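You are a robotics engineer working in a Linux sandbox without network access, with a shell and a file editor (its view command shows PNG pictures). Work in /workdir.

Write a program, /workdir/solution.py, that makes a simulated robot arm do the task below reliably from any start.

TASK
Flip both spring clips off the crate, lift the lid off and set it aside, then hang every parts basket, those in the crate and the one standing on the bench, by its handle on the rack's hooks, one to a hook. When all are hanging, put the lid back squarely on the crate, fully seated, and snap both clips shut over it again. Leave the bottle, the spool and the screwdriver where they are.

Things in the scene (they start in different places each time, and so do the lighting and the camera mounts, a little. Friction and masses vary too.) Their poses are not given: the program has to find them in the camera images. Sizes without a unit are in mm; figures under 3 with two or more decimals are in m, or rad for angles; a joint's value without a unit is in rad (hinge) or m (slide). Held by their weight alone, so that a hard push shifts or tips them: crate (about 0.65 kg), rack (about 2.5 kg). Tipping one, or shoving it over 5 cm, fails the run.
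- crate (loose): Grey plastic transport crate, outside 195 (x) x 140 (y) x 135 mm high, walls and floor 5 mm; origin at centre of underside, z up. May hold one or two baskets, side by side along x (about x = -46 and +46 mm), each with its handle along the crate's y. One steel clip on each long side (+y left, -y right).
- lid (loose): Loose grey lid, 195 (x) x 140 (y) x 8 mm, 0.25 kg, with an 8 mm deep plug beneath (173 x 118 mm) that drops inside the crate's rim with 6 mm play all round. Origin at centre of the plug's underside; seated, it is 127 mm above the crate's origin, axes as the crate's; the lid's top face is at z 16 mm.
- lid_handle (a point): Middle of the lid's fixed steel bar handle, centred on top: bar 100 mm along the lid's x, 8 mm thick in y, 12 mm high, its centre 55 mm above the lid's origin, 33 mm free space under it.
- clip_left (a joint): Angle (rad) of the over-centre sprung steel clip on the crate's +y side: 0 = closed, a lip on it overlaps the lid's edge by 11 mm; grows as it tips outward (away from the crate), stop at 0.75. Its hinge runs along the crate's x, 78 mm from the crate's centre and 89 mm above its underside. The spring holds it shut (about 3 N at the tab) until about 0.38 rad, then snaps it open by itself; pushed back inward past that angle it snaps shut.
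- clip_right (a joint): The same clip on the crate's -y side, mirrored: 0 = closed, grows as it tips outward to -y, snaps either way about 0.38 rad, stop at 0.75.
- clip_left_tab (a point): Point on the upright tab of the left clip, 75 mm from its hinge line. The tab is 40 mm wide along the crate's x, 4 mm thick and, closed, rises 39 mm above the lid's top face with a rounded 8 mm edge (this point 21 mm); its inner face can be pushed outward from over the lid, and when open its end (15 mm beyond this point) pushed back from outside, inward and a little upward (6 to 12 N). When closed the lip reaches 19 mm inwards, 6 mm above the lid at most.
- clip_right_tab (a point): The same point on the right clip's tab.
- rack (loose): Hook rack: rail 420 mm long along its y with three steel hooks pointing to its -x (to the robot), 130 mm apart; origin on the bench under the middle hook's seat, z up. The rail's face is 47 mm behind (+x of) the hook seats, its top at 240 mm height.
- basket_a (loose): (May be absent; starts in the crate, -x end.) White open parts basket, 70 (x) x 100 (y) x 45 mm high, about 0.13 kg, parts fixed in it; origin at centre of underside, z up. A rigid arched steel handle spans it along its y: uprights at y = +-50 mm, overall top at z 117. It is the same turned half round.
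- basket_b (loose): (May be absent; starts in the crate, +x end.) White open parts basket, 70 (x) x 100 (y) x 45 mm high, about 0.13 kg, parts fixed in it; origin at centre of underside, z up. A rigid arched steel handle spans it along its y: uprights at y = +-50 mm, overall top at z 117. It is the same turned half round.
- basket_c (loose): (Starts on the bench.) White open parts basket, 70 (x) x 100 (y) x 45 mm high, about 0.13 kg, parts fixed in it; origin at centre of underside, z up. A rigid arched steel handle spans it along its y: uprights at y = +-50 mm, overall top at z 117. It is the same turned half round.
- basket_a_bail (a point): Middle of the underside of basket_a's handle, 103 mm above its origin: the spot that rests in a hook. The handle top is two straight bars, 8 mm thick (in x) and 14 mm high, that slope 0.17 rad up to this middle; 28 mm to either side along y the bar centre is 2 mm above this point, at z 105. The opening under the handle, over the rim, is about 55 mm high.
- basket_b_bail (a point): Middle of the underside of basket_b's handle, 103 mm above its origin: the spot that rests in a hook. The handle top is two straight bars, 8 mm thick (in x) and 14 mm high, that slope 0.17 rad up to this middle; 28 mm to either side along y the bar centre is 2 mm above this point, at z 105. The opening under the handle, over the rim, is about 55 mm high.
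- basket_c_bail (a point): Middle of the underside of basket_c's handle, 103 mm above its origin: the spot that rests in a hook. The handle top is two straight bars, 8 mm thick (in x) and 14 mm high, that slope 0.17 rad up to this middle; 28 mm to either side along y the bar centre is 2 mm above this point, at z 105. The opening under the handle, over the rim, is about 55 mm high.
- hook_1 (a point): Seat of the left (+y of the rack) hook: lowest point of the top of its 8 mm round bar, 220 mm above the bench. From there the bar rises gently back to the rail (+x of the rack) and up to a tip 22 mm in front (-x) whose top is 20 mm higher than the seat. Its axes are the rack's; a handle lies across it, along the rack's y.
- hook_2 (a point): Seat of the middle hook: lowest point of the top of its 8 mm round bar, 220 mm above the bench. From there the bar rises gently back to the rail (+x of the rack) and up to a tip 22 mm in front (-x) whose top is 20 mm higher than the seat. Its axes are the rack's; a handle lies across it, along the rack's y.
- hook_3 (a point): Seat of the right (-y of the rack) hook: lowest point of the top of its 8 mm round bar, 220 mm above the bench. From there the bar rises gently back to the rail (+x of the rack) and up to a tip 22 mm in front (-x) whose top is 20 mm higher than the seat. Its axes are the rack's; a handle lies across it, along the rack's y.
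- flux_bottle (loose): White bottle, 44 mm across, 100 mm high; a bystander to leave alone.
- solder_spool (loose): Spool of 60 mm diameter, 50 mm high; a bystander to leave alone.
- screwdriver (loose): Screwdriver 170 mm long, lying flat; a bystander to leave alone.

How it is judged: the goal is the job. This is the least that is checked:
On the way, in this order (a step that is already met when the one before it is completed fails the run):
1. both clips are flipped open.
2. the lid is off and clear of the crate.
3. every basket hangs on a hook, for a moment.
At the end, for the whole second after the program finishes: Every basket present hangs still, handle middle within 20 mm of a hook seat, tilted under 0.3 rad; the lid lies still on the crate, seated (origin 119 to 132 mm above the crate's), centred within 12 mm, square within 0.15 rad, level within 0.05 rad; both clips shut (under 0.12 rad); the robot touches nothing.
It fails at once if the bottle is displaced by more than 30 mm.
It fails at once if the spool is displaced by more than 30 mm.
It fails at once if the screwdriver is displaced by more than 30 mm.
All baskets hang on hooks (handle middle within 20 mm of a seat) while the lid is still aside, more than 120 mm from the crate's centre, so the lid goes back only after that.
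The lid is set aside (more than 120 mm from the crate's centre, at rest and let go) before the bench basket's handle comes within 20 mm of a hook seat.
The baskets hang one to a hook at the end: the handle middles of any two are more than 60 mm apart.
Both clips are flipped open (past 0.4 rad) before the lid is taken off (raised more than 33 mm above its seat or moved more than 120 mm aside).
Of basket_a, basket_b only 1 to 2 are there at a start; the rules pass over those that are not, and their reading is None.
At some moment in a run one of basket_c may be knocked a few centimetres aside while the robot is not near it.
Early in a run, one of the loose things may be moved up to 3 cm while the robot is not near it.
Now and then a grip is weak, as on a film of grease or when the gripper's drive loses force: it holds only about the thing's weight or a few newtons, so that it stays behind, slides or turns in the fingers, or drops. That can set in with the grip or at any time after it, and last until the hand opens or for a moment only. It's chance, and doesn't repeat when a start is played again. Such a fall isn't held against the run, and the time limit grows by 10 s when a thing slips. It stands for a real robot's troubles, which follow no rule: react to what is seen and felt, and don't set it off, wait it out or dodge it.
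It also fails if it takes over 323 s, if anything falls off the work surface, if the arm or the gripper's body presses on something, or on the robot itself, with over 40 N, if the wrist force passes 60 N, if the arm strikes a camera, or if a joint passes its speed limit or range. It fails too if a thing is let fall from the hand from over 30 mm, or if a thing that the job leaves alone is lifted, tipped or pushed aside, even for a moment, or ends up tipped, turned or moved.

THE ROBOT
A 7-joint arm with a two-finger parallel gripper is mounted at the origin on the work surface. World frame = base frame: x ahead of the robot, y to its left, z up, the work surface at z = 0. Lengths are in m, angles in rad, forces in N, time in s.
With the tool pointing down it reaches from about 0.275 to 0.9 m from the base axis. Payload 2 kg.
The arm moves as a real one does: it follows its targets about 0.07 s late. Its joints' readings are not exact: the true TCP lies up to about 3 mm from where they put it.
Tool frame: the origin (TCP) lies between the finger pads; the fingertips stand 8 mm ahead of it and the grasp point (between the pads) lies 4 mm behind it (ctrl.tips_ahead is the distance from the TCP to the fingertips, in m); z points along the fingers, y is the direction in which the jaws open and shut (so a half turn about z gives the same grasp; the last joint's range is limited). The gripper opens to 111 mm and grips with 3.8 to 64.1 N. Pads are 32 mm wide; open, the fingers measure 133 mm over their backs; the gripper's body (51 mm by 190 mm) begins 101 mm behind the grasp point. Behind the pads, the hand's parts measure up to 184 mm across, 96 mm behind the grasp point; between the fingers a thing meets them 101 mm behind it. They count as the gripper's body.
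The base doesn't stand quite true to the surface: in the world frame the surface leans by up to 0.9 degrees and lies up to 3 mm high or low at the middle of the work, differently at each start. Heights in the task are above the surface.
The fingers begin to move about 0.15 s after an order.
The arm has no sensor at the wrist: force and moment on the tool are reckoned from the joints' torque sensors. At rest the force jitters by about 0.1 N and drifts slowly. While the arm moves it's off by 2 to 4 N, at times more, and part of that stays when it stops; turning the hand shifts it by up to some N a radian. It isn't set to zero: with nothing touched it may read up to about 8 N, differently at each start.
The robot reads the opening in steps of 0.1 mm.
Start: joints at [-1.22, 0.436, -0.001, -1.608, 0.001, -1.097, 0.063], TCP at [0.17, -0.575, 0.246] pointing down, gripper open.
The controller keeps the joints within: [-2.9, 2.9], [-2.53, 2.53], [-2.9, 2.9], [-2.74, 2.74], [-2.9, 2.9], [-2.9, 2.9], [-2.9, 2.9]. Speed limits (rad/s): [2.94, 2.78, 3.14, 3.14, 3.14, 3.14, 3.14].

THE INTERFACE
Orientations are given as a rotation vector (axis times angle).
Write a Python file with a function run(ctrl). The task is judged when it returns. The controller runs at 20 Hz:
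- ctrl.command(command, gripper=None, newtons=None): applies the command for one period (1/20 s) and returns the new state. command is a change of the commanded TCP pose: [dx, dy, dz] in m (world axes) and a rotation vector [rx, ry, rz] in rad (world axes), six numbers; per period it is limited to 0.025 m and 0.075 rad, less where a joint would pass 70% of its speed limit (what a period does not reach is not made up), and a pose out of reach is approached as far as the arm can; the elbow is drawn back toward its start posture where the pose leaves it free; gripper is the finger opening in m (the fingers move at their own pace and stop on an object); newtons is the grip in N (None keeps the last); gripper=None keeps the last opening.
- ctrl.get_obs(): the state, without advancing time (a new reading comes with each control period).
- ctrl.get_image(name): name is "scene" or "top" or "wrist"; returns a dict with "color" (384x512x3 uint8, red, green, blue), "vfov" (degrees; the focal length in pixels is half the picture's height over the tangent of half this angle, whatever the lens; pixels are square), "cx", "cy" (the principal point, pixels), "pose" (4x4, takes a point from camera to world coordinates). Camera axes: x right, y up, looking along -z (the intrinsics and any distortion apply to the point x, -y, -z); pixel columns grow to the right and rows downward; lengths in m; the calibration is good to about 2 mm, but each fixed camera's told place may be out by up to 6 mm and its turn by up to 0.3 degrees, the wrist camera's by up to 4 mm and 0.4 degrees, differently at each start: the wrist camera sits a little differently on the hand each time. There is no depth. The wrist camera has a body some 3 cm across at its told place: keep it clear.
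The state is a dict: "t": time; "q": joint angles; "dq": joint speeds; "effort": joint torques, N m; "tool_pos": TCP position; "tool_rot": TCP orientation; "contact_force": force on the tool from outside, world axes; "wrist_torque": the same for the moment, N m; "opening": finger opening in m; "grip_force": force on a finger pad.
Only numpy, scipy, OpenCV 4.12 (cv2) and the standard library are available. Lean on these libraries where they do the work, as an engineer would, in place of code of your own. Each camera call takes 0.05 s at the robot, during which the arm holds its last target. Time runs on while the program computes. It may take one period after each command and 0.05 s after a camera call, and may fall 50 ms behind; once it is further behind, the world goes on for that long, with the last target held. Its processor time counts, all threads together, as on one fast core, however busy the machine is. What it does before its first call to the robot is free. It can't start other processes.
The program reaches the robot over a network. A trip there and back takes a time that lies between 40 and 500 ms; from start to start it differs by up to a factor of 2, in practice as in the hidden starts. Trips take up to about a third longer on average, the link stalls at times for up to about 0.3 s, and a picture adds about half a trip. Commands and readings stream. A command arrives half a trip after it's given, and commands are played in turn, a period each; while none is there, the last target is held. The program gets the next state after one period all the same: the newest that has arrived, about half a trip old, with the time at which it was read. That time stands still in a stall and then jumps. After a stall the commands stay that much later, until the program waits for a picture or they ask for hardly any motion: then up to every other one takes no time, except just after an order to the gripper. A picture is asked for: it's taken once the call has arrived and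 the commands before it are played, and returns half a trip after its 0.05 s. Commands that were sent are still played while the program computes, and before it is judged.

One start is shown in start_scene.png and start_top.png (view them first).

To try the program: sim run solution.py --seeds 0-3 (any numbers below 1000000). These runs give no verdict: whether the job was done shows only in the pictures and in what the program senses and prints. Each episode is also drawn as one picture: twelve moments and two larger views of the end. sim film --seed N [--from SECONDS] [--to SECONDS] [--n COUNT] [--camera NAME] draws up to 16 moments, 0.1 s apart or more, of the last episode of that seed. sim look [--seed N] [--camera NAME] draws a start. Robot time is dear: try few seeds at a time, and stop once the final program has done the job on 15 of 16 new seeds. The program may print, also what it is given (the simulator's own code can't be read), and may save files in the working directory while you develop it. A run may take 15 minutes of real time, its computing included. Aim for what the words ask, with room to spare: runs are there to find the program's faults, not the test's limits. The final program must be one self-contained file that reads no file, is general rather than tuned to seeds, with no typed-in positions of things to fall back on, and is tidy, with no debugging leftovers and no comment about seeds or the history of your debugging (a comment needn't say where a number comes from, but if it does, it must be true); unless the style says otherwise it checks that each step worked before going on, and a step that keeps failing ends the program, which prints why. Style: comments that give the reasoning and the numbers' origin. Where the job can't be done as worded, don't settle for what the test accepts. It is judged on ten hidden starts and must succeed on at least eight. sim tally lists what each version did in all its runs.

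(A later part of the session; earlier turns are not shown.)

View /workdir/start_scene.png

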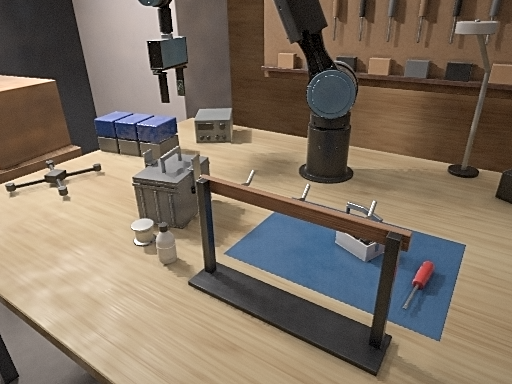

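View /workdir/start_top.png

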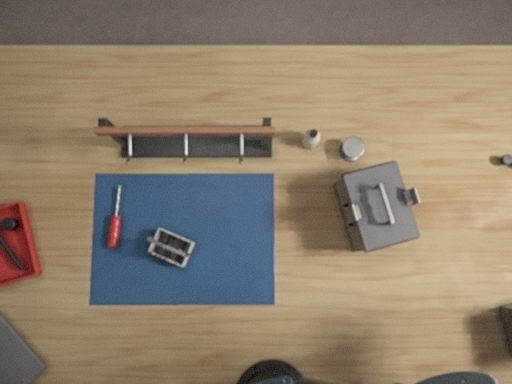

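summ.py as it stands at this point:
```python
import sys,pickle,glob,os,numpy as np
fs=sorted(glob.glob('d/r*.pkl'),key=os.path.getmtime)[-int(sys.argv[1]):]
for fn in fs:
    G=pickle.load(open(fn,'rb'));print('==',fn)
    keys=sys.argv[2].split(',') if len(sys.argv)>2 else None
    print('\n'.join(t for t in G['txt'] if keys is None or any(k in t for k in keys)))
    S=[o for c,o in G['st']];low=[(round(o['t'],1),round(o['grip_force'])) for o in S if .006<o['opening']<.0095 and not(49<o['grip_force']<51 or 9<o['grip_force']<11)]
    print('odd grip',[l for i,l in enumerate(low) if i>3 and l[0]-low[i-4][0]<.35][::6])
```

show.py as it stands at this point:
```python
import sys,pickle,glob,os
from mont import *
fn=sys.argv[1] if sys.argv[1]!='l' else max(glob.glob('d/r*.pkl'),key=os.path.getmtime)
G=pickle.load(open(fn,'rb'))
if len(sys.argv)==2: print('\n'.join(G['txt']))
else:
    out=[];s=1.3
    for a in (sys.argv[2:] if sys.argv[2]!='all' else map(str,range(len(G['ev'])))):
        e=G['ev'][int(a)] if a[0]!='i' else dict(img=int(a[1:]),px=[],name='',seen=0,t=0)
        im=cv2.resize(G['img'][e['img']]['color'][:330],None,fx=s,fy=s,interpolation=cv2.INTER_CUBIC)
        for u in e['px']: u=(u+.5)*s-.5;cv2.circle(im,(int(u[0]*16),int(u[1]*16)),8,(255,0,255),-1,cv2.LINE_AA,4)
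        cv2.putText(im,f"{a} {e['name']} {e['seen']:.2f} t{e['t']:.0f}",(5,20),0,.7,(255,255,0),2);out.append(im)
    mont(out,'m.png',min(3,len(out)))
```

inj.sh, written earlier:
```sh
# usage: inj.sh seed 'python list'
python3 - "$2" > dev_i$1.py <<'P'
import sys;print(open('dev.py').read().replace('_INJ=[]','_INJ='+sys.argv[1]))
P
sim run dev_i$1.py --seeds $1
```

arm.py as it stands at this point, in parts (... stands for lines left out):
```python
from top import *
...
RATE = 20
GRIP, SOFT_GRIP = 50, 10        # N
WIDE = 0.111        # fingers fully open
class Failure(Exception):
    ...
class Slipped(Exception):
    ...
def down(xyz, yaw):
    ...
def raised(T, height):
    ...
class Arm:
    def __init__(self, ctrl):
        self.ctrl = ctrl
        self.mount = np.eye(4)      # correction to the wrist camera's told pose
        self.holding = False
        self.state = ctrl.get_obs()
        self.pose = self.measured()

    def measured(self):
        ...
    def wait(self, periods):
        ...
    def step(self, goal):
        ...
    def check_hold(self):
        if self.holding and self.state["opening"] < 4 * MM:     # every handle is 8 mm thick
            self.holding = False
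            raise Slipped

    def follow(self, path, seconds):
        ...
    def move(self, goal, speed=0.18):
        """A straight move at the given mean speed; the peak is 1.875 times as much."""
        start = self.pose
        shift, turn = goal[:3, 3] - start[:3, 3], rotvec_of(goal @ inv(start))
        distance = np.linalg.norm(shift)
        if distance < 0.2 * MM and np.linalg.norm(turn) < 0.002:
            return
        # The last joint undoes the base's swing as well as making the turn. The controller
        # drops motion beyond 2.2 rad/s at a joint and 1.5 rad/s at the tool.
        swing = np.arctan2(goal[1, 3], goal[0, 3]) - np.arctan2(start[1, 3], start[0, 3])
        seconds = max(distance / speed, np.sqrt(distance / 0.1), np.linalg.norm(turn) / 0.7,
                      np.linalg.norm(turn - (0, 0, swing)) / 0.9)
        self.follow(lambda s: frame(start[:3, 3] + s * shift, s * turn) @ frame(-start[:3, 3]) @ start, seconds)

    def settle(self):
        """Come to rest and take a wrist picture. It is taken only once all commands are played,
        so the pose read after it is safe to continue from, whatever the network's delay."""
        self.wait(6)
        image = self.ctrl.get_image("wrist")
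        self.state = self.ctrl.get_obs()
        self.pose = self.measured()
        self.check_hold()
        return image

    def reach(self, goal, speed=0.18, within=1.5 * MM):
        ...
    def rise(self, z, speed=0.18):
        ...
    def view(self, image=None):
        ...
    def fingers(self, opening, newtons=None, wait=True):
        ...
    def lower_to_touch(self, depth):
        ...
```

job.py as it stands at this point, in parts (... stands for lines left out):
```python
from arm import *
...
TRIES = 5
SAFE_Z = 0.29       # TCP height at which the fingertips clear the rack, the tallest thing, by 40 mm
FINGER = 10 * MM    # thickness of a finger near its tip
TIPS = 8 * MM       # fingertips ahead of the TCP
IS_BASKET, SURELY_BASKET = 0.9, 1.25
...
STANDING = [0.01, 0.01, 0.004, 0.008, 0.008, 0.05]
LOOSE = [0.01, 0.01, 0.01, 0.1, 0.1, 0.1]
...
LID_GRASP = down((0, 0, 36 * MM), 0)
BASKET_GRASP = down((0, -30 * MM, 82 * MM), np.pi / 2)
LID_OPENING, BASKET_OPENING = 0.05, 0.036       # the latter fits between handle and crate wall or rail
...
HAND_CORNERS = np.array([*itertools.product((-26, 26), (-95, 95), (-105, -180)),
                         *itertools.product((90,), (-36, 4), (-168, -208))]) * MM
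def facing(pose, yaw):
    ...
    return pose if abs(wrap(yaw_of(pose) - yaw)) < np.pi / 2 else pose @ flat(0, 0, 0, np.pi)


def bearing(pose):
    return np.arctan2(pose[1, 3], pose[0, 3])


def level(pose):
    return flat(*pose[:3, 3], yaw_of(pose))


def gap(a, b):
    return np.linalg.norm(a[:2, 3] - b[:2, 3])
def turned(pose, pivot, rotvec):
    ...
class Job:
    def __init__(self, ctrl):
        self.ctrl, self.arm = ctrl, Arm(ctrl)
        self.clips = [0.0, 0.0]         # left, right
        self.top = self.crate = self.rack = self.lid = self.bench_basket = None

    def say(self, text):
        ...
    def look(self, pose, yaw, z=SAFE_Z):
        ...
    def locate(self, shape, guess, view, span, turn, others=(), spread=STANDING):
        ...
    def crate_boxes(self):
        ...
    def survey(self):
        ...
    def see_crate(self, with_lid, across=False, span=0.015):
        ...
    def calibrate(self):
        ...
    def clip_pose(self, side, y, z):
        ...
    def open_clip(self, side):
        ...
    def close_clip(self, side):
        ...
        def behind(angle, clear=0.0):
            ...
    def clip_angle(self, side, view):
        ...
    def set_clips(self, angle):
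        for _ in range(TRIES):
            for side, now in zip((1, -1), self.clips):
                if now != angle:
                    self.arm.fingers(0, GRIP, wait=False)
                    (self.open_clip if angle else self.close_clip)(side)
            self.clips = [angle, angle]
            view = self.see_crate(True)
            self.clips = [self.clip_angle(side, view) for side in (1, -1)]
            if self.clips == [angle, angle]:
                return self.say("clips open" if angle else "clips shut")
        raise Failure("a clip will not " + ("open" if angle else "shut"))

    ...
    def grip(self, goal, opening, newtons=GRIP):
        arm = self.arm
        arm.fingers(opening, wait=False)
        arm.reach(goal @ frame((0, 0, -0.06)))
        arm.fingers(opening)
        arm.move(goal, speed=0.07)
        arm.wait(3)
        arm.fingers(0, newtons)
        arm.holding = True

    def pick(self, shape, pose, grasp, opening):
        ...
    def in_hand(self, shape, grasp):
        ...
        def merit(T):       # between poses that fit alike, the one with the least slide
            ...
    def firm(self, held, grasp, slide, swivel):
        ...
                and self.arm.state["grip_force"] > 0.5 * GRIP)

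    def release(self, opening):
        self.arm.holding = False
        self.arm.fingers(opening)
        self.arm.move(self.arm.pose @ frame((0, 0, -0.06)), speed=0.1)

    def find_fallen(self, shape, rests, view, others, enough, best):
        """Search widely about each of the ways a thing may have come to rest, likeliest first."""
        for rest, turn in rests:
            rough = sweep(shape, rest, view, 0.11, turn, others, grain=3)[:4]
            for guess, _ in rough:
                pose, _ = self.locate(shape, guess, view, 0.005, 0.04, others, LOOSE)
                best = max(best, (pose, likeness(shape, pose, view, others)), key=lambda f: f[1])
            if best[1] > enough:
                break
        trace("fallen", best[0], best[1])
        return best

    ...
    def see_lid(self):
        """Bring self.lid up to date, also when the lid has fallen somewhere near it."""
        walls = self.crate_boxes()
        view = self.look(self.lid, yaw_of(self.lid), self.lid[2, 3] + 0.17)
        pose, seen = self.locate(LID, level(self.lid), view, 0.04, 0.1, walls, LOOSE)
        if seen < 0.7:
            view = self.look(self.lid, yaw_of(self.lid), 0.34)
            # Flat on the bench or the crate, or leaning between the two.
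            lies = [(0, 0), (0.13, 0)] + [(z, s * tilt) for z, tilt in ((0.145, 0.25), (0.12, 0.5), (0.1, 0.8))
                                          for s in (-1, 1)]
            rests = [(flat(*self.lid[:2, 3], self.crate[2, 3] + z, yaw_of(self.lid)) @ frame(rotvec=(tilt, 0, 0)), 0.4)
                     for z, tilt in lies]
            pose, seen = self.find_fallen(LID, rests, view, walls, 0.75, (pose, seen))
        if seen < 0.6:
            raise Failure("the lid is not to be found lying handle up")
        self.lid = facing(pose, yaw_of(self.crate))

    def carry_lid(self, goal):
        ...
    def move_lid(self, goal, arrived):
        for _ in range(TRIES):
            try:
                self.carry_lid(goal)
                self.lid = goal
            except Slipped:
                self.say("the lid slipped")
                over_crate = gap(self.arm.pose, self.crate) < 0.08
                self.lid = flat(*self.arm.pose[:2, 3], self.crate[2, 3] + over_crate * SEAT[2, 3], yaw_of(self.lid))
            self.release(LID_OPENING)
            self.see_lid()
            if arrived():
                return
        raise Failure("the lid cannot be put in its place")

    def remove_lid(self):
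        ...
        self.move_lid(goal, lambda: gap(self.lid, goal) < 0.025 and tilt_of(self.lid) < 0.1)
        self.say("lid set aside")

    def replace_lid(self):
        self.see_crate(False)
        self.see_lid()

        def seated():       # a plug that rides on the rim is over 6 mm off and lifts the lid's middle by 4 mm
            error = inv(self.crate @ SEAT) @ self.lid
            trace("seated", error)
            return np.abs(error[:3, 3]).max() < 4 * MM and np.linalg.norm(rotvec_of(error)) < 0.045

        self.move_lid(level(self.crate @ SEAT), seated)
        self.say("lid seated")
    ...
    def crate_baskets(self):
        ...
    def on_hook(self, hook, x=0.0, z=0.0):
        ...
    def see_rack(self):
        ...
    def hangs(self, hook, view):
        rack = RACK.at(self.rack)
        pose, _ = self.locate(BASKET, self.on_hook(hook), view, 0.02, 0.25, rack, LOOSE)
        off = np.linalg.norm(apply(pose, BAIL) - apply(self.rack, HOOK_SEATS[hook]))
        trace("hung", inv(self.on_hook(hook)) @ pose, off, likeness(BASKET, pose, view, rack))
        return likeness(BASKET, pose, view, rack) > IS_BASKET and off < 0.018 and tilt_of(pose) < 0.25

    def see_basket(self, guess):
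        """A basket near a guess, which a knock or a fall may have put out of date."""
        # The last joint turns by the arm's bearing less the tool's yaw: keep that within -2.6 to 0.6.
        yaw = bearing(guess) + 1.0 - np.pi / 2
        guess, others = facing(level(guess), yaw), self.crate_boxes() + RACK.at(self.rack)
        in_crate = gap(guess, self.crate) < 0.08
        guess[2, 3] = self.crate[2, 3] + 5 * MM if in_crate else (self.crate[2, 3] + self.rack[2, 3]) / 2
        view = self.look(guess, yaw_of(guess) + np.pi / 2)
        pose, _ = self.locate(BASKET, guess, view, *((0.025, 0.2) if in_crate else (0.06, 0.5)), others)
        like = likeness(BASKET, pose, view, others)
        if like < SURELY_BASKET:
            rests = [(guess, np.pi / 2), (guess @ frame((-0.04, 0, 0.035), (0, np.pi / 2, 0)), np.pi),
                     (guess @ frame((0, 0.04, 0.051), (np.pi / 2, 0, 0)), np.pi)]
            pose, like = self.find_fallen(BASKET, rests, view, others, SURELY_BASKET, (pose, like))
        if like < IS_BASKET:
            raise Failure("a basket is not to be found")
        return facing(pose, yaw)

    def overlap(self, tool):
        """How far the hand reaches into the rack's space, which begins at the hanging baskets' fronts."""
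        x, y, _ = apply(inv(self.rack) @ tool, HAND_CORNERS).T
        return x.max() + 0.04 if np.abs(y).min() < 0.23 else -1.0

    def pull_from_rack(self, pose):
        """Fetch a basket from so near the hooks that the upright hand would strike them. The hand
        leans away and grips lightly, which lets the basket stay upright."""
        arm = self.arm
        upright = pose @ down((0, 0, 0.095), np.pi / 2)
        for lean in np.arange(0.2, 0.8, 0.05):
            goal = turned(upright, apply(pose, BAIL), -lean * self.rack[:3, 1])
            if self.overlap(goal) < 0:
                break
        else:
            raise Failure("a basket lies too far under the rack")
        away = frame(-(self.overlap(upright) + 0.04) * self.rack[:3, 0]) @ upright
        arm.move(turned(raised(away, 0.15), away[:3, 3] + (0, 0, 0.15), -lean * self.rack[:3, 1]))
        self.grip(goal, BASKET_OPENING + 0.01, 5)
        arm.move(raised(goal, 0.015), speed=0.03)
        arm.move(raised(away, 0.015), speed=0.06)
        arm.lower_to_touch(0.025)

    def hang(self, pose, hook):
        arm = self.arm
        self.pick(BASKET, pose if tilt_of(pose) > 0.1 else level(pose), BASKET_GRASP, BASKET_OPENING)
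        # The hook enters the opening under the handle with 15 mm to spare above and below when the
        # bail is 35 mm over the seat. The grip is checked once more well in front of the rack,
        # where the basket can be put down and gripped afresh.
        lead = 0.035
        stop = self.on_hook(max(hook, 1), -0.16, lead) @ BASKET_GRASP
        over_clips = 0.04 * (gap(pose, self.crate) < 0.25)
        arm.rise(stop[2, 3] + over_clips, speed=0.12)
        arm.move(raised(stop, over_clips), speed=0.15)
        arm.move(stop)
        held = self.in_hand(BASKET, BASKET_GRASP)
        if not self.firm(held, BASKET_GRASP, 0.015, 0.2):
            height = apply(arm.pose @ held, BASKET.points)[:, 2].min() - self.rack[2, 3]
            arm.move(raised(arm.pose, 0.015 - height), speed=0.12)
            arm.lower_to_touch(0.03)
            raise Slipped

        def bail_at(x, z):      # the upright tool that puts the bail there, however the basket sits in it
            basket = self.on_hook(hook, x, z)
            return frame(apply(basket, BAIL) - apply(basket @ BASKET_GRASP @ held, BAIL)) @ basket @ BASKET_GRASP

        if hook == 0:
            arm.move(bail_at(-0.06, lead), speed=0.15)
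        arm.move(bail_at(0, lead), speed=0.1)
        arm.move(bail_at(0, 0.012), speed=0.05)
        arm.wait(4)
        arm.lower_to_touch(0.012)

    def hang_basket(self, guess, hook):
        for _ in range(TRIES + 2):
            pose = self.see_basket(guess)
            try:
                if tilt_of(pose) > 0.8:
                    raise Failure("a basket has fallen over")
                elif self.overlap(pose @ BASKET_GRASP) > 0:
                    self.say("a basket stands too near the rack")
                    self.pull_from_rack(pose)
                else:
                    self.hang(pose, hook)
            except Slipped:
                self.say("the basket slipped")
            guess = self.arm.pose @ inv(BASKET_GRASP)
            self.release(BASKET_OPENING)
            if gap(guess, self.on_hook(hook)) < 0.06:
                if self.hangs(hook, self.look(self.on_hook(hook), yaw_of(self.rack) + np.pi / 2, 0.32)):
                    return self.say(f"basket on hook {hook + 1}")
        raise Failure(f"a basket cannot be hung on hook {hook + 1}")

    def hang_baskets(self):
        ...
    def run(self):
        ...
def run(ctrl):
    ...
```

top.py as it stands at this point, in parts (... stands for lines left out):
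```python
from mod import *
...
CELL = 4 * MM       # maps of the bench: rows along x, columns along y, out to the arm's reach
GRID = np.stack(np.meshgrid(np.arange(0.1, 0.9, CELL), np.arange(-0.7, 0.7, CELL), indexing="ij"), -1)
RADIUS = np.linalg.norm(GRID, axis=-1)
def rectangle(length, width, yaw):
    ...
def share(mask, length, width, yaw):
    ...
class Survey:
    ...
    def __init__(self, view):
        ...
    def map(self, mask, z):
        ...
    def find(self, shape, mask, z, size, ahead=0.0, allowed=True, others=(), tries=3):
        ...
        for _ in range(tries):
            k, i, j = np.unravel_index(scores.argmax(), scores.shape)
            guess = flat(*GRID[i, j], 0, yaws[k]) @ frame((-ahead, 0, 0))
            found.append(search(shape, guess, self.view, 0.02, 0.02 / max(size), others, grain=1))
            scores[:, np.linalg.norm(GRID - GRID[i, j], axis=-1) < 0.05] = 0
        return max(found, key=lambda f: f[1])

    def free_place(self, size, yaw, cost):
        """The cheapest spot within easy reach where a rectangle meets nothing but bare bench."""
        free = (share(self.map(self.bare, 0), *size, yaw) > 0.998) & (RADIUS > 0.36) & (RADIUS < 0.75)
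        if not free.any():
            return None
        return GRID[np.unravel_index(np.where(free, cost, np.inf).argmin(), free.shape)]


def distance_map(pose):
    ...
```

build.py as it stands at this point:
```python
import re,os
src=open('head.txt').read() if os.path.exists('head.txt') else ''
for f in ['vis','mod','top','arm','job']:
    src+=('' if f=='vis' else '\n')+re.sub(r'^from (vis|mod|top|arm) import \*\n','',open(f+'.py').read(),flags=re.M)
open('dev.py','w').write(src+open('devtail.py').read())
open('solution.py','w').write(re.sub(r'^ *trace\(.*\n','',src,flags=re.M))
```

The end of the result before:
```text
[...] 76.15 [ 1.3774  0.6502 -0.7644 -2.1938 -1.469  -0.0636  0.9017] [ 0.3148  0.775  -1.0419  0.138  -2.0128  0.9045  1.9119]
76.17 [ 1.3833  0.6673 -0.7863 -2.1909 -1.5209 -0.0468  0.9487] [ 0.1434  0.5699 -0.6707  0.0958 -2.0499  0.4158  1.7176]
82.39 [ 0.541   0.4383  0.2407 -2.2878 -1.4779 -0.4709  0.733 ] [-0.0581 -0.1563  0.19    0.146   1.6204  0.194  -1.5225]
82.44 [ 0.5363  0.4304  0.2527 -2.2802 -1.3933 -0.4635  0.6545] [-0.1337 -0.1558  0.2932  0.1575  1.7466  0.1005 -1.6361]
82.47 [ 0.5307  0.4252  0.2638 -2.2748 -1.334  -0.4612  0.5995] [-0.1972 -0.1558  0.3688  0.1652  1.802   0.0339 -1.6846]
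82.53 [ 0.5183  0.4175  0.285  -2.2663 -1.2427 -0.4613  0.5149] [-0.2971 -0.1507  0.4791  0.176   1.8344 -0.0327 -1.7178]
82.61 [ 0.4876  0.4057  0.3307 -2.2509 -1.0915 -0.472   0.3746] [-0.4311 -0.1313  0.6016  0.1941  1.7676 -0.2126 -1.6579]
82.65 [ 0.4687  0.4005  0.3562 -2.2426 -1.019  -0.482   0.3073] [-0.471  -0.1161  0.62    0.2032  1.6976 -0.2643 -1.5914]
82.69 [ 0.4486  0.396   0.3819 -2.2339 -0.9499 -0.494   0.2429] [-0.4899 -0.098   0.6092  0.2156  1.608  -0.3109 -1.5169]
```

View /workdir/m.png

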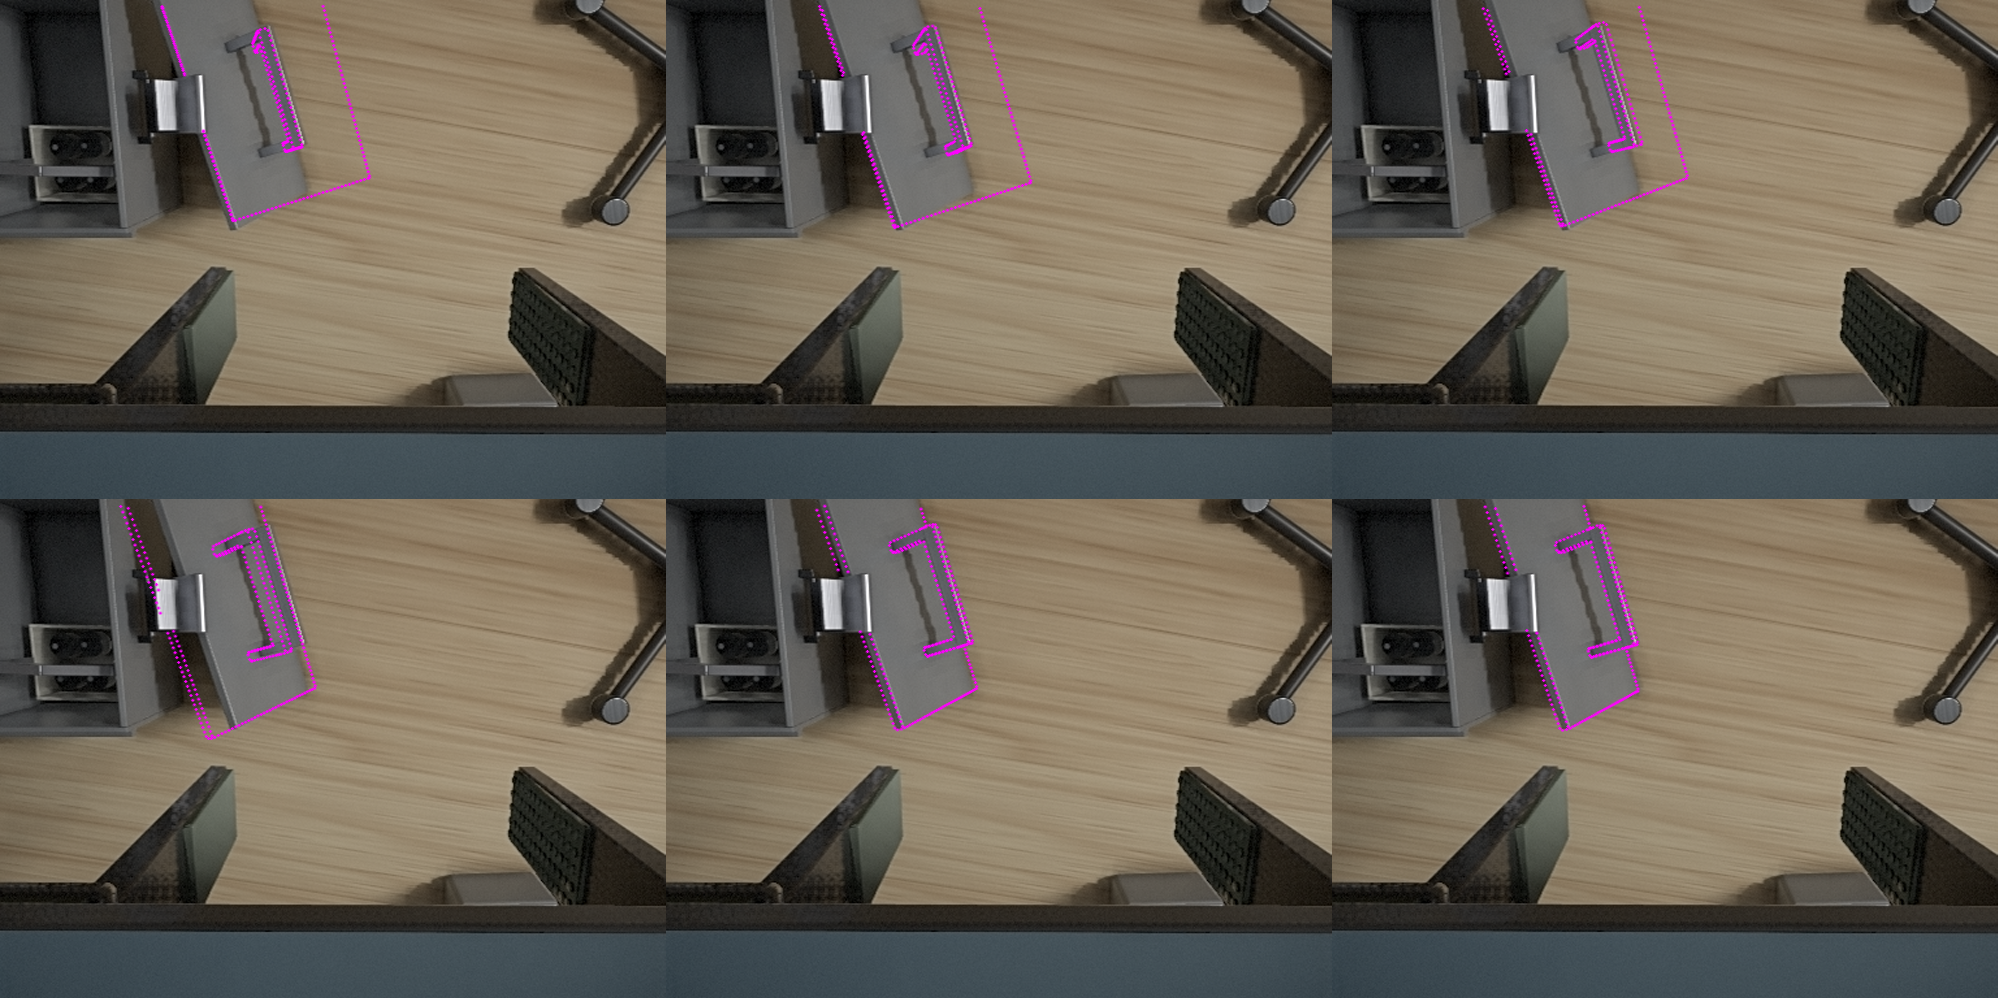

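```bash
cd /workdir; python3 - <<'E'
s=open('arm.py').read()
s=s.replace('''        if self.holding and self.state["opening"] < 4 * MM:     # every handle is 8 mm thick
            self.holding = False
            raise Slipped
''','''        """Every handle is 8 mm thick, so the opening tells whether one is still between the pads."""
        if abs(self.state["opening"] - 8 * MM) < 4 * MM:
            self.last_held = self.measured()
        elif self.holding and self.state["opening"] < 4 * MM:
            self.holding = False
            raise Slipped
''')
s=s.replace("self.pose = self.measured()\n\n    def measured","self.pose = self.last_held = self.measured()\n\n    def measured")
s=s.replace("np.linalg.norm(turn - (0, 0, swing)) / 0.9)","np.linalg.norm(turn - (0, 0, swing)) / 0.9, np.linalg.norm(turn[:2]) / 0.2)")
s=s.replace("1.5 rad/s at the tool.\n","1.5 rad/s at the tool. Tilting nearly\n        # straightens the wrist, where a little turn takes much joint motion.\n")
open('arm.py','w').write(s)
s=open('job.py').read()
s=s.replace("        arm.holding = True\n","        arm.holding, arm.last_held = True, goal\n")
s=s.replace("gap(self.arm.pose, self.crate) < 0.08\n                self.lid = flat(*self.arm.pose[:2, 3],","gap(self.arm.last_held, self.crate) < 0.08\n                self.lid = flat(*self.arm.last_held[:2, 3],")
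s=s.replace("guess = self.arm.pose @ inv(BASKET_GRASP)","guess = self.arm.last_held @ inv(BASKET_GRASP)")
s=s.replace("gap(guess, self.on_hook(hook)) < 0.06","gap(guess, self.on_hook(hook)) < 0.12")
s=s.replace('''            # Flat on the bench or the crate, or leaning between the two.
            lies = [(0, 0), (0.13, 0)] + [(z, s * tilt) for z, tilt in ((0.145, 0.25), (0.12, 0.5), (0.1, 0.8))
                                          for s in (-1, 1)]
''','''            # Flat on the bench, flat on the crate, or with one edge up on an open clip.
            lies = [(0, 0), (0.13, 0), (0.145, 0.2), (0.145, -0.2)]
''')
s=s.replace('''        if seen < 0.6:
            raise Failure("the lid is not to be found lying handle up")''','''        if seen < 0.66:
            raise Failure("the lid is not to be found lying flat with its handle up")''')
open('job.py','w').write(s)
E
python3 build.py
bash inj.sh 9 '["J.crate[1,3]+0.004<p[1]<0.0 and p[2]>.268 and abs(yaw_of(J.arm.pose))>1", ]' > o7.txt &
sim run dev.py --seeds 10-15 > o8.txt; wait; cat o7.txt o8.txt | grep -v -e 'basket on' -e drawn -e 'clips open' -e 'set aside'
```

```text
seed 9: ran (111.2 s, 28.07 s of it while the program computed)
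  peaks (forces smoothed over 0.04 s; joint_speed as a share of its limit): {'wrist_N': 15.92, 'joint_speed': 0.55}
  printed:
      85.5 s  the basket slipped
    Stopped: a basket is not to be found
    log d/r2215905.pkl
1 run
seed 10: ran (140.1 s, 10.43 s of it while the program computed)
  peaks (forces smoothed over 0.04 s; joint_speed as a share of its limit): {'wrist_N': 16.46, 'joint_speed': 0.47}
  printed:
     122.5 s  lid seated
     138.4 s  clips shut
    log d/r2216311.pkl
seed 11: ran (139.19 s, 10.27 s of it while the program computed)
  peaks (forces smoothed over 0.04 s; joint_speed as a share of its limit): {'wrist_N': 15.76, 'joint_speed': 0.51}
  printed:
     121.8 s  lid seated
     137.5 s  clips shut
    log d/r2216404.pkl
seed 12: ran (154.45 s, 12.3 s of it while the program computed)
  peaks (forces smoothed over 0.04 s; joint_speed as a share of its limit): {'wrist_N': 16.81, 'joint_speed': 0.5}
  printed:
      66.3 s  the basket slipped
     137.1 s  lid seated
     152.7 s  clips shut
    log d/r2216485.pkl
seed 13: ran (169.03 s, 11.68 s of it while the program computed)
  peaks (forces smoothed over 0.04 s; joint_speed as a share of its limit): {'wrist_N': 18.34, 'joint_speed': 0.52}
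  printed:
     101.9 s  the basket slipped
     151.7 s  lid seated
     167.4 s  clips shut
    log d/r2216768.pkl
seed 14: ran (175.07 s, 12.91 s of it while the program computed)
  peaks (forces smoothed over 0.04 s; joint_speed as a share of its limit): {'wrist_N': 17.0, 'joint_speed': 0.54}
  printed:
      61.7 s  the basket slipped
     157.6 s  lid seated
     173.4 s  clips shut
    log d/r2218088.pkl
seed 15: ran (142.61 s, 10.62 s of it while the program computed)
  peaks (forces smoothed over 0.04 s; joint_speed as a share of its limit): {'wrist_N': 16.41, 'joint_speed': 0.49}
  printed:
     124.8 s  lid seated
     140.9 s  clips shut
    log d/r2217709.pkl
6 run
```

```bash
cd /workdir; python3 summ.py 7 held,hung,seated,slipped,mount,INJECT | cut -c1-130; python3 show.py d/r2215905.pkl i-1; sim tally | tail -4
```

View /workdir/m.png

```text
== d/r2215905.pkl
  10.9 mount [-1.5 -0.5  0.  -0.   0.   0. ] [-1.372  0.339 -0.243 -0.004 -0.     0.001] [ 495.27  -257.822    1.175   -0.001    0
  29.9 held [ 0.7    0.019 -0.461  0.002 -0.001 -0.001] (7.0, 50.0)
  34.6 held [ 0.223  0.188  0.662  0.004 -0.002 -0.003] (7.0, 50.0)
  61.1 held [-1.05  -0.234 -0.265  0.002  0.049 -0.002] (7.0, 50.0)
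  64.5 held [ 0.734 -0.11  -1.369  0.002  0.005 -0.002] (7.0, 50.0)
  72.6 hung [ 2.683 -2.151  1.777 -0.014  0.011 -0.115] 0.004312764970802836 1.4239392
  81.5 held [-0.463 -0.386 -0.746  0.006 -0.011 -0.001] (7.0, 50.0)
  84.6 INJECT [ 0.534 -0.248  0.273]
  85.5 SAY the basket slipped
odd grip []
== d/r2216311.pkl
  10.6 mount [ 3.   1.5  3.  -0.   0.   0. ] [ 2.185  0.965  3.231  0.002 -0.004 -0.001] [ 500.625 -264.55    -1.678   -0.005    0
  29.4 held [ 0.008 -0.101 -0.826  0.005 -0.016  0.   ] (7.0, 50.0)
  34.0 held [ 0.145 -0.212 -0.347  0.002 -0.01   0.003] (7.0, 50.0)
  60.5 held [-2.304 -0.159 -0.916  0.002  0.012 -0.003] (7.0, 50.0)
  64.0 held [-1.491 -0.202 -0.579  0.001 -0.003 -0.003] (7.0, 50.0)
  71.7 hung [ 0.781 -0.418  2.676 -0.004  0.018 -0.066] 0.003723943470090598 1.4869108
  80.4 held [-1.259 -0.313  0.736  0.001 -0.013  0.001] (7.0, 50.0)
  85.6 held [-1.214 -0.316  2.148  0.003 -0.023 -0.002] (7.0, 50.0)
  93.5 hung [-1.346 -0.912  1.93   0.002  0.022 -0.007] 0.002371990779220581 1.4420354
  96.7 hung [ 1.198  0.597  1.989  0.012  0.016 -0.068] 0.0035268976481729023 1.4890704
  96.7 hung [ 0.584  0.439  2.362  0.008  0.021 -0.01 ] 0.0036085792921644656 1.4012821
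 109.6 held [-0.723 -0.196  0.086  0.002 -0.009  0.002] (7.0, 50.0)
 114.5 held [-0.813 -0.229  1.004  0.004 -0.005 -0.002] (7.0, 50.0)
 122.2 seated [ 1.852  0.851  2.718  0.012 -0.007 -0.   ]
 122.2 SAY lid seated
odd grip []
== d/r2216404.pkl
  10.4 mount [-1.   2.5  3.  -0.   0.   0. ] [-0.328  2.162  2.715  0.002  0.004  0.002] [ 450.606 -242.286   -3.13     0.003   -0
  29.4 held [-0.322 -0.165 -0.676  0.002  0.002  0.001] (7.0, 50.0)
  34.1 held [-0.041 -0.038  0.08   0.     0.018 -0.002] (7.0, 50.0)
  59.8 held [-0.638 -0.09   1.669 -0.001 -0.005 -0.001] (7.0, 50.0)
  63.3 held [-0.282 -0.301  2.651 -0.    -0.003 -0.001] (7.0, 50.0)
  71.0 hung [ 3.959 -3.661  2.633 -0.014 -0.009 -0.096] 0.004604644586898617 1.446786
  79.7 held [-0.374 -0.321 -0.005  0.002 -0.013 -0.   ] (7.0, 50.0)
  84.9 held [-1.15  -0.387  0.68   0.002 -0.004 -0.002] (7.0, 50.0)
  92.9 hung [ 1.057 -2.7    2.745 -0.026  0.003 -0.017] 0.0030472477859235848 1.4230161
  96.1 hung [ 4.323 -1.358 -0.014 -0.014 -0.011 -0.088] 0.0032123709510184038 1.3772352
  96.1 hung [ 2.856 -1.897  1.273 -0.031  0.004 -0.018] 0.003700153804268178 1.4722239
 108.9 held [-0.862 -0.041  0.751 -0.     0.019 -0.002] (7.0, 50.0)
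 113.7 held [-1.957 -0.086  1.083  0.001 -0.001  0.001] (7.0, 50.0)
 121.5 seated [ 2.097  0.899  1.036  0.011 -0.009  0.005]
 121.5 SAY lid seated
odd grip []
== d/r2216485.pkl
  10.7 mount [ 0.5 -1.  -3.  -0.   0.  -0. ] [ 0.157 -0.855 -2.36   0.    -0.003 -0.   ] [ 456.573 -211.274    1.888   -0.002   -0
  29.4 held [-0.252 -0.092 -1.17   0.003  0.003  0.002] (7.1, 33.0)
  34.1 held [-0.254 -0.061 -0.455  0.001  0.005  0.003] (7.1, 33.0)
  59.2 held [ 0.076 -0.071  1.467 -0.002 -0.005  0.001] (7.0, 50.0)
  62.6 held [-4.987 -0.471  4.53   0.005 -0.225  0.001] (7.1, 49.7)
  66.3 SAY the basket slipped
  75.9 held [ 0.071 -0.147 -0.987 -0.002 -0.009 -0.   ] (7.0, 50.0)
  78.7 held [-0.043 -0.264 -0.065 -0.    -0.007 -0.001] (7.0, 50.0)
  86.4 hung [ 3.123 -2.225  3.317 -0.017 -0.002 -0.09 ] 0.0044989155860207936 1.4948926
  95.1 held [-3.274 -0.463  3.406 -0.001  0.042  0.003] (7.0, 50.0)
 100.0 held [-0.828 -0.192  2.264  0.003 -0.011 -0.002] (7.0, 50.0)
 108.0 hung [ 2.569 -3.015  3.911 -0.026 -0.007 -0.066] 0.004319197707368613 1.4553609
 111.1 hung [ 3.054 -1.456  1.615 -0.021 -0.001 -0.093] 0.0035271070331305897 1.4391093
 111.1 hung [ 3.564 -1.636  1.346 -0.019 -0.006 -0.073] 0.0033415089535707865 1.41659
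 123.9 held [-0.558  0.056 -0.34  -0.     0.017 -0.   ] (7.0, 50.0)
 128.8 held [-1.364 -0.032 -0.07   0.001 -0.     0.002] (7.0, 50.0)
 136.7 seated [ 1.042  0.743 -0.636  0.002 -0.007  0.002]
 136.7 SAY lid seated
odd grip [(28.7, 33), (29.0, 33), (29.3, 33), (30.4, 33), (30.8, 33), (31.0, 33), (31.3, 33), (31.6, 33), (31.9, 33), (32.2, 33), 
== d/r2216768.pkl
  10.2 mount [-1.5 -0.   0.  -0.   0.  -0. ] [-1.558  0.6   -0.95  -0.003  0.001  0.002] [ 494.735 -218.266   -1.697    0.005    0
  29.0 held [ 0.378 -0.084 -0.869  0.005 -0.018 -0.   ] (7.0, 50.0)
  33.6 held [ 0.229 -0.108  0.721  0.006 -0.002  0.003] (7.0, 50.0)
  58.8 held [-0.109 -0.182 -2.322  0.001  0.004 -0.002] (7.0, 50.0)
  61.5 held [-0.777  0.15  -1.875  0.001  0.012 -0.001] (7.0, 50.0)
  69.7 hung [ 3.854 -3.036  3.253  0.005  0.007 -0.086] 0.006629746554612859 1.4336884
  78.8 held [-2.959 -0.441  1.276  0.004  0.032 -0.001] (7.0, 50.0)
  84.6 held [-2.893 -0.324  2.311  0.004  0.032 -0.002] (7.0, 50.0)
  92.2 hung [ 1.752 -1.277  3.216 -0.021  0.015 -0.076] 0.004727142843552657 1.4462856
 100.8 held [-3.105 -0.149 16.62   0.006  0.044 -0.007] (8.1, 5.0)
 101.9 SAY the basket slipped
 110.4 held [-3.068  0.023  1.626  0.004  0.036 -0.004] (7.0, 50.0)
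 115.6 held [-3.059 -0.385  1.979  0.005  0.031 -0.001] (7.0, 50.0)
 123.3 hung [-1.193 -0.308  3.671  0.014  0.023 -0.022] 0.0042084158696465 1.270388
 126.5 hung [ 1.878 -0.631  1.864 -0.013  0.008 -0.079] 0.003411776287629295 1.4251025
 126.5 hung [ 1.159 -0.996  0.688 -0.026  0.017 -0.073] 0.00343842426457913 1.4645596
 126.5 hung [-0.394 -1.349  1.821 -0.037  0.03  -0.026] 0.003990845223370212 1.394145
 138.9 held [ 0.197 -0.107  0.249  0.006 -0.006  0.001] (7.0, 50.0)
 143.9 held [-0.395 -0.126 -0.025  0.003 -0.007 -0.002] (7.0, 50.0)
 151.4 seated [ 0.374  0.636 -0.937  0.005  0.009 -0.   ]
 151.4 SAY lid seated
odd grip [(100.2, 5), (100.5, 5), (100.8, 5)]
== d/r2217709.pkl
  10.4 mount [ 4.  0. -3. -0. -0.  0.] [ 3.291 -0.646 -1.756  0.004 -0.003 -0.   ] [ 483.16  -221.316   -6.532    0.005    0.001  
  29.7 held [ 0.817 -0.24   0.567  0.008  0.007 -0.003] (7.0, 50.0)
  34.3 held [ 0.719 -0.286  0.463  0.009  0.001 -0.002] (7.0, 50.0)
  62.1 held [-1.961 -0.302  1.774  0.     0.049 -0.002] (7.0, 50.0)
  65.3 held [-0.332 -0.267  1.129  0.     0.012 -0.001] (7.0, 50.0)
  73.1 hung [ 4.492 -2.673  1.984 -0.017 -0.008 -0.155] 0.004381422821330101 1.477335
  82.2 held [-1.596 -0.381  0.701  0.001  0.018 -0.001] (7.0, 50.0)
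  87.4 held [-0.673 -0.556  1.418  0.003 -0.008 -0.001] (7.0, 50.0)
  95.3 hung [ 1.749 -1.906  2.09  -0.012  0.002 -0.052] 0.002965535096644167 1.4703382
  98.5 hung [ 3.026 -0.552 -1.144 -0.004 -0.003 -0.155] 0.002949761228786635 1.4553208
  98.5 hung [ 1.866 -0.157  0.662 -0.003  0.006 -0.057] 0.002611028383713697 1.3940189
 111.5 held [ 0.294 -0.206 -0.367  0.007 -0.003 -0.001] (7.0, 50.0)
 116.4 held [-0.181 -0.331  0.272  0.008 -0.003 -0.002] (7.0, 50.0)
 124.4 seated [ 0.109  1.152  0.044  0.019  0.002 -0.001]
 124.4 SAY lid seated
odd grip []
== d/r2218088.pkl
  10.8 mount [-0.5  1.5  0.  -0.  -0.   0. ] [-0.929  1.793  0.398 -0.002 -0.003 -0.001] [ 491.609 -252.962    1.889   -0.004   -0
  29.6 held [-0.381  0.071  0.521  0.004  0.007  0.002] (7.0, 51.0)
  34.3 held [-0.417  0.162  1.806  0.006  0.017 -0.   ] (7.0, 51.0)
  60.1 held [-3.235 -0.048  0.854  0.001 -0.15   0.   ] (7.0, 39.3)
  61.7 SAY the basket slipped
  71.5 held [-0.059  0.109 -0.084 -0.001  0.025 -0.002] (7.0, 50.0)
  74.6 held [-0.116  0.068 -0.05  -0.002  0.003  0.001] (7.0, 50.0)
  82.7 hung [ 5.675 -2.896  2.142 -0.02  -0.011 -0.139] 0.005208284900928303 1.4360102
  92.4 held [-0.212 -0.057 -0.612  0.002 -0.012 -0.001] (7.0, 50.0)
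  98.8 held [-1.138 -0.21   0.985  0.006 -0.004 -0.   ] (7.0, 50.0)
 106.5 hung [ 3.333 -2.941  2.982 -0.02   0.    -0.138] 0.0046564343946745535 1.4563191
 115.2 held [-0.023 -0.093  0.726  0.005 -0.012  0.   ] (7.0, 50.0)
 120.4 held [-0.447 -0.07   0.936  0.004 -0.01  -0.001] (7.0, 50.0)
 128.4 hung [ 2.48  -1.718  3.834 -0.012 -0.004 -0.082] 0.004399778290114049 1.3699648
 131.6 hung [ 4.49  -1.567  3.047 -0.022 -0.012 -0.137] 0.00460243676791411 1.3527418
 131.6 hung [ 3.32  -1.381  1.771 -0.025 -0.004 -0.138] 0.0037635937652480186 1.3523308
 131.6 hung [ 2.473 -0.891  1.842 -0.015  0.005 -0.093] 0.0035929198694137706 1.3973831
 144.7 held [-0.259  0.243 -0.878  0.003  0.019  0.   ] (7.0, 50.0)
 149.6 held [-0.591 -0.032 -1.361  0.     0.003 -0.001] (7.0, 50.0)
 157.2 seated [ 0.661  0.459 -0.737 -0.001 -0.003 -0.001]
 157.2 SAY lid seated
odd grip [(29.4, 26), (30.5, 51), (30.8, 51), (31.1, 51), (31.4, 51), (31.7, 51), (32.0, 51), (32.3, 51), (32.6, 51), (32.9, 51), 
version 7, dev_i7.py: 1 runs, on seeds 7; peak wrist force 15 N, highest fall 149 mm, largest shift of a thing to be left alone 0 mm
version 8, dev_i9.py: 1 runs, on seeds 9; peak wrist force 16 N, highest fall 63 mm, largest shift of a thing to be left alone 0 mm
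version 9, dev.py: 6 runs, on seeds 10-15; peak wrist force 18 N, highest fall 2 mm, largest shift of a thing to be left alone 0 mm
The program as it stands hasn't run.
```

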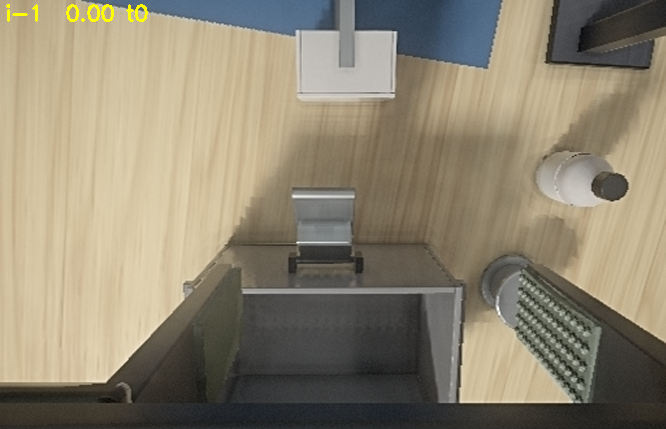

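```bash
cd /workdir; python3 - <<'E'
s=open('top.py').read()
s=s.replace('''    def free_place(''','''    def covered(self, boxes):
        """A mask of the pixels on or right beside the boxes."""
        mask = np.zeros(self.grey.shape, np.uint8)
        corners = np.array(list(itertools.product((-1, 1), repeat=3)))
        for T, half in boxes:
            px = self.view.project(apply(T, corners * (half + 0.008)))
            cv2.fillConvexPoly(mask, cv2.convexHull(px.round().astype(np.int32)), 1)
        return mask > 0

    def free_place(''')
open('top.py','w').write(s)

s=open('job.py').read()
a=s.index("    def find_fallen");b=s.index("    # -- lid")
s=s[:a]+'''    def find_fallen(self, shape, rests, view, span, others):
        """Search widely about each way a thing may have come to rest (pose, turn), likeliest first."""
        best = (None, 0.0)
        for rest, turn in rests:
            for guess, _ in sweep(shape, rest, view, span, turn, others, grain=3)[:4]:
                best = max(best, self.locate(shape, guess, view, 0.005, 0.04, others, LOOSE), key=lambda f: f[1])
            if best[1] > 0.78:
                break
        trace("fallen", *best)
        return best[0] if best[1] > 0.66 else None      # chance fits reach 0.6, true ones 0.7 to 0.9

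'''+s[b:]
a=s.index("            pose, seen = self.find_fallen(LID");b=s.index("        self.lid = facing(pose")
s=s[:a]+'''            pose = self.find_fallen(LID, rests, view, 0.11, walls)
            if pose is None:
                raise Failure("the lid is not to be found lying flat with its handle up")
'''+s[b:]
s=s.replace('''        def seated():       # a plug that rides on the rim is over 6 mm off and lifts the lid's middle by 4 mm
''','''        def seated():       # a plug that rides on the rim is over 6 mm off, or turned
''').replace("np.abs(error[:3, 3]).max() < 4 * MM","np.abs(error[:3, 3]).max() < 5 * MM")

a=s.index("    def see_basket");b=s.index("    def pull_from_rack")
s=s[:a]+'''    def see_basket(self, guess):
        """A basket near a guess, which a knock or a fall may have put out of date."""
        guess, others = handy(level(guess)), self.crate_boxes() + RACK.at(self.rack)
        in_crate = gap(guess, self.crate) < 0.08
        guess[2, 3] = self.crate[2, 3] + 5 * MM if in_crate else self.rack[2, 3]
        view = self.look(guess, yaw_of(guess) + np.pi / 2)
        for span, turn in ((0.025, 0.2) if in_crate else (0.06, 0.5)), (0.08, np.pi / 2):
            pose, _ = self.locate(BASKET, guess, view, span, turn, others)
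            if likeness(BASKET, pose, view, others) > SURELY_BASKET:
                return handy(pose)
        pose = self.find_fallen(BASKET, [(guess, np.pi / 2)], view, 0.08, others)
        if pose is None:
            guess = self.stray()
            rests = [(guess, np.pi / 2), (guess @ frame((-0.03, 0, 0.035), (0, np.pi / 2, 0)), np.pi),
                     (guess @ frame((0, 0.03, 0.051), (np.pi / 2, 0, 0)), np.pi)]
            pose = self.find_fallen(BASKET, rests, self.look(guess, bearing(guess) + 1.0), 0.05, others)
        if pose is None:
            raise Failure("a basket is not to be found")
        return handy(pose) if tilt_of(pose) < 0.8 else pose

    def stray(self):
        """Draw the arm back to its start and find what is new on the bench in the top picture."""
        self.arm.rise(SAFE_Z)
        self.arm.move(down((*self.home[:2, 3], SAFE_Z + 0.04), bearing(self.home) + 1.0))
        now = Survey(View(self.ctrl.get_image("top")))
        before = cv2.dilate(self.top.grey.astype(np.uint8), np.ones((5, 5), np.uint8)) > 0
        before &= ~now.covered(BASKET.at(self.bench_basket))
        known = self.crate_boxes() + LID.at(self.lid) + RACK.at(self.rack)
        known += [b for hook in self.filled for b in BASKET.at(self.on_hook(hook))]
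        new = share(now.map(now.grey & ~before & ~now.covered(known), 0.045), 0.08, 0.08, 0)
        new *= (RADIUS > 0.28) & (gap(self.home, self.crate) / 2 < distance_map(self.home))
        trace("stray", new.max(), GRID[np.unravel_index(new.argmax(), new.shape)])
        if new.max() < 0.15:
            raise Failure("a basket is not to be found")
        return flat(*GRID[np.unravel_index(new.argmax(), new.shape)], self.rack[2, 3], 0)

    def overlap(self, tool):
        """How far the hand reaches into the rack's space, which begins at the hanging baskets' fronts."""
        x, y, _ = apply(inv(self.rack) @ tool, HAND_CORNERS).T
        return x.max() + 0.04 if np.abs(y).min() < 0.23 else -1.0

    def height_of(self, basket):
        """The height of a basket's lowest point over the bench."""
        return apply(basket, BASKET.points)[:, 2].min() - self.rack[2, 3]

    def stand_up(self, pose):
        """Take a basket that lies on its side by the handle, tilt it in the clear space before
        the rack until it is well past its balance (at under 0.7 rad), and let it settle upright."""
        arm = self.arm
        if abs(pose[2, 1]) > abs(pose[2, 0]):       # on a short side: grip the upper upright
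            point, jaws = (0, np.sign(pose[2, 1]) * 0.036, 0.08), pose[:3, 0]
        else:                                       # on a long side: one finger through the handle
            point, jaws = (np.sign(pose[2, 0]) * -0.012, 0, 0.108), pose[:3, 2]
        # The hand tilts along the rail, which keeps it off the rack and its wrist bent.
        top = np.arctan2(pose[1, 2], pose[0, 2])
        swing = wrap(yaw_of(self.rack) + np.pi / 2 - top, np.pi)
        yaw = np.arctan2(jaws[1], jaws[0]) + np.pi / 2
        goal = down(apply(pose, point), wrap(yaw + swing / 2 - bearing(pose), np.pi) - swing / 2 + bearing(pose))
        body = apply(inv(self.crate) @ goal, np.linspace(HAND_CORNERS[[0, 4]], HAND_CORNERS[[2, 6]], 9).reshape(-1, 3))
        if self.overlap(goal) > 0 or (np.abs(body) < (0.115, 0.155, 0.17)).all(1).any():
            raise Failure("a basket has fallen over where the hand has no room")
        arm.move(raised(goal, SAFE_Z - goal[2, 3]))
        self.grip(goal, BASKET_OPENING)
        held = inv(goal) @ pose
        arm.rise(goal[2, 3] + 0.17, speed=0.1)
        spot = np.r_[self.on_hook(1, -0.18)[:2, 3], arm.pose[2, 3]]
        arm.move(down(spot, yaw_of(goal) + swing), speed=0.1)
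        arm.move(turned(arm.pose, spot, np.array([np.sin(top + swing), -np.cos(top + swing), 0])))
        arm.reach(raised(arm.pose, 0.012 - self.height_of(arm.pose @ held)), speed=0.08, within=3 * MM)
        arm.lower_to_touch(0.022)

'''+s[b:]
s=s.replace('''            height = apply(arm.pose @ held, BASKET.points)[:, 2].min() - self.rack[2, 3]
            arm.move(raised(arm.pose, 0.015 - height), speed=0.12)
''','''            arm.move(raised(arm.pose, 0.015 - self.height_of(arm.pose @ held)), speed=0.12)
''')
s=s.replace('''                    raise Failure("a basket has fallen over")
''','''                    self.say("a basket has fallen over")
                    self.stand_up(pose)
''')
s=s.replace('''            guess = self.arm.last_held @ inv(BASKET_GRASP)
            self.release(BASKET_OPENING)
''','''            hand = self.arm.last_held
            guess = flat(*hand[:3, 3], np.arctan2(hand[1, 1], hand[0, 1]))
            self.release(BASKET_OPENING)
''')
s=s.replace('''                    return self.say(f"basket on hook''','''                    self.filled.append(hook)
                    return self.say(f"basket on hook''')
s=s.replace("        self.top = self.crate =","        self.home, self.filled = self.arm.pose, []\n        self.top = self.crate =")
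s=s.replace('''def level(pose):''','''def handy(basket):
    """The basket's pose, of the two, whose grasp suits the last joint. That joint stands at about
    the arm's bearing less the tool's yaw, which this keeps between -2.6 and 0.6 rad."""
    return facing(basket, bearing(basket) + 1.0 - np.pi / 2)


def level(pose):''')
s=s.replace("0.9, 1.25","0.9, 1.2")
# the guess after a slip: under the bail
s=s.replace("guess = flat(*hand[:3, 3], np.arctan2(hand[1, 1], hand[0, 1]))","guess = flat(*apply(hand, (0.03, 0, 0)), np.arctan2(hand[1, 1], hand[0, 1]))")
open('job.py','w').write(s)

s=open('devtail.py').read()
s+='''

def _lay(J):
    arm=J.arm;pose=J.see_basket(J.bench_basket);g=down((0,0,.1),np.pi/2);J.grip(level(pose)@g,.036);arm.rise(.2)
    spot=np.r_[J.on_hook(1,-.2)[:2,3],.2];arm.move(down(spot,0.3));arm.move(turned(arm.pose,spot,-1.15*arm.pose[:3,0]))
    arm.reach(raised(arm.pose,.012-J.height_of(arm.pose@inv(g))),speed=.08,within=.003);arm.lower_to_touch(.02);J.release(.1);trace('LAID')
_LAY=False
if _LAY:
    _hb=Job.hang_basket
    def hb(s,g,h):
        if not s.filled: _lay(s)
        _hb(s,g,h)
    Job.hang_basket=hb
'''
open('devtail.py','w').write(s)
E
python3 build.py; sed 's/_LAY=False/_LAY=True/' dev.py > dev_lay.py
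bash inj.sh 9 '["J.crate[1,3]+0.004<p[1]<0.0 and p[2]>.268 and abs(yaw_of(J.arm.pose))>1", ]' > o7.txt &
sim run dev_lay.py --seeds 16 > o8.txt; wait; cat o7.txt o8.txt; python3 summ.py 2 stray,fallen,SAY,LAID
```

```text
seed 9: ran (124.76 s, 21.07 s of it while the program computed)
  peaks (forces smoothed over 0.04 s; joint_speed as a share of its limit): {'wrist_N': 12.13, 'joint_speed': 0.55}
  printed:
      25.5 s  clips open
      43.6 s  lid set aside
      74.3 s  basket on hook 2
      85.6 s  the basket slipped
      98.5 s  the basket slipped
    Stopped: a basket is not to be found
    log d/r2220340.pkl
seed 9 drawn, picture: /workdir/pics/film_19_9.png
1 run
seed 16: ran (99.44 s, 18.32 s of it while the program computed)
  peaks (forces smoothed over 0.04 s; joint_speed as a share of its limit): {'wrist_N': 4.29, 'joint_speed': 0.54}
  printed:
      23.8 s  clips open
      39.8 s  lid set aside
    Stopped: a basket is not to be found
    log d/r2220078.pkl
seed 16 drawn, picture: /workdir/pics/film_18_16.png
1 run
== d/r2220078.pkl
  23.6 SAY clips open
  39.6 SAY lid set aside
  70.0 LAID 
  77.9 fallen [408.337 212.251   9.86   -0.028   0.001  -1.309] 0.3940520446096654
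  90.4 stray 0.7618339 [ 0.132 -0.352]
  92.7 fallen [ 126.975 -352.253   40.507   -0.062    1.601   -0.019] 0.6160267111853088
odd grip []
== d/r2220340.pkl
  25.0 SAY clips open
  43.2 SAY lid set aside
  73.9 SAY basket on hook 2
  85.6 SAY the basket slipped
  98.5 SAY the basket slipped
 101.2 fallen [545.744  55.047  -1.4     0.046   0.002  -0.964] 0.43328100470957615
 111.7 stray 0.50618935 [0.54  0.052]
 116.6 fallen [549.625  35.914  30.826  -1.541   1.063   1.575] 0.3989983305509182
odd grip []
```

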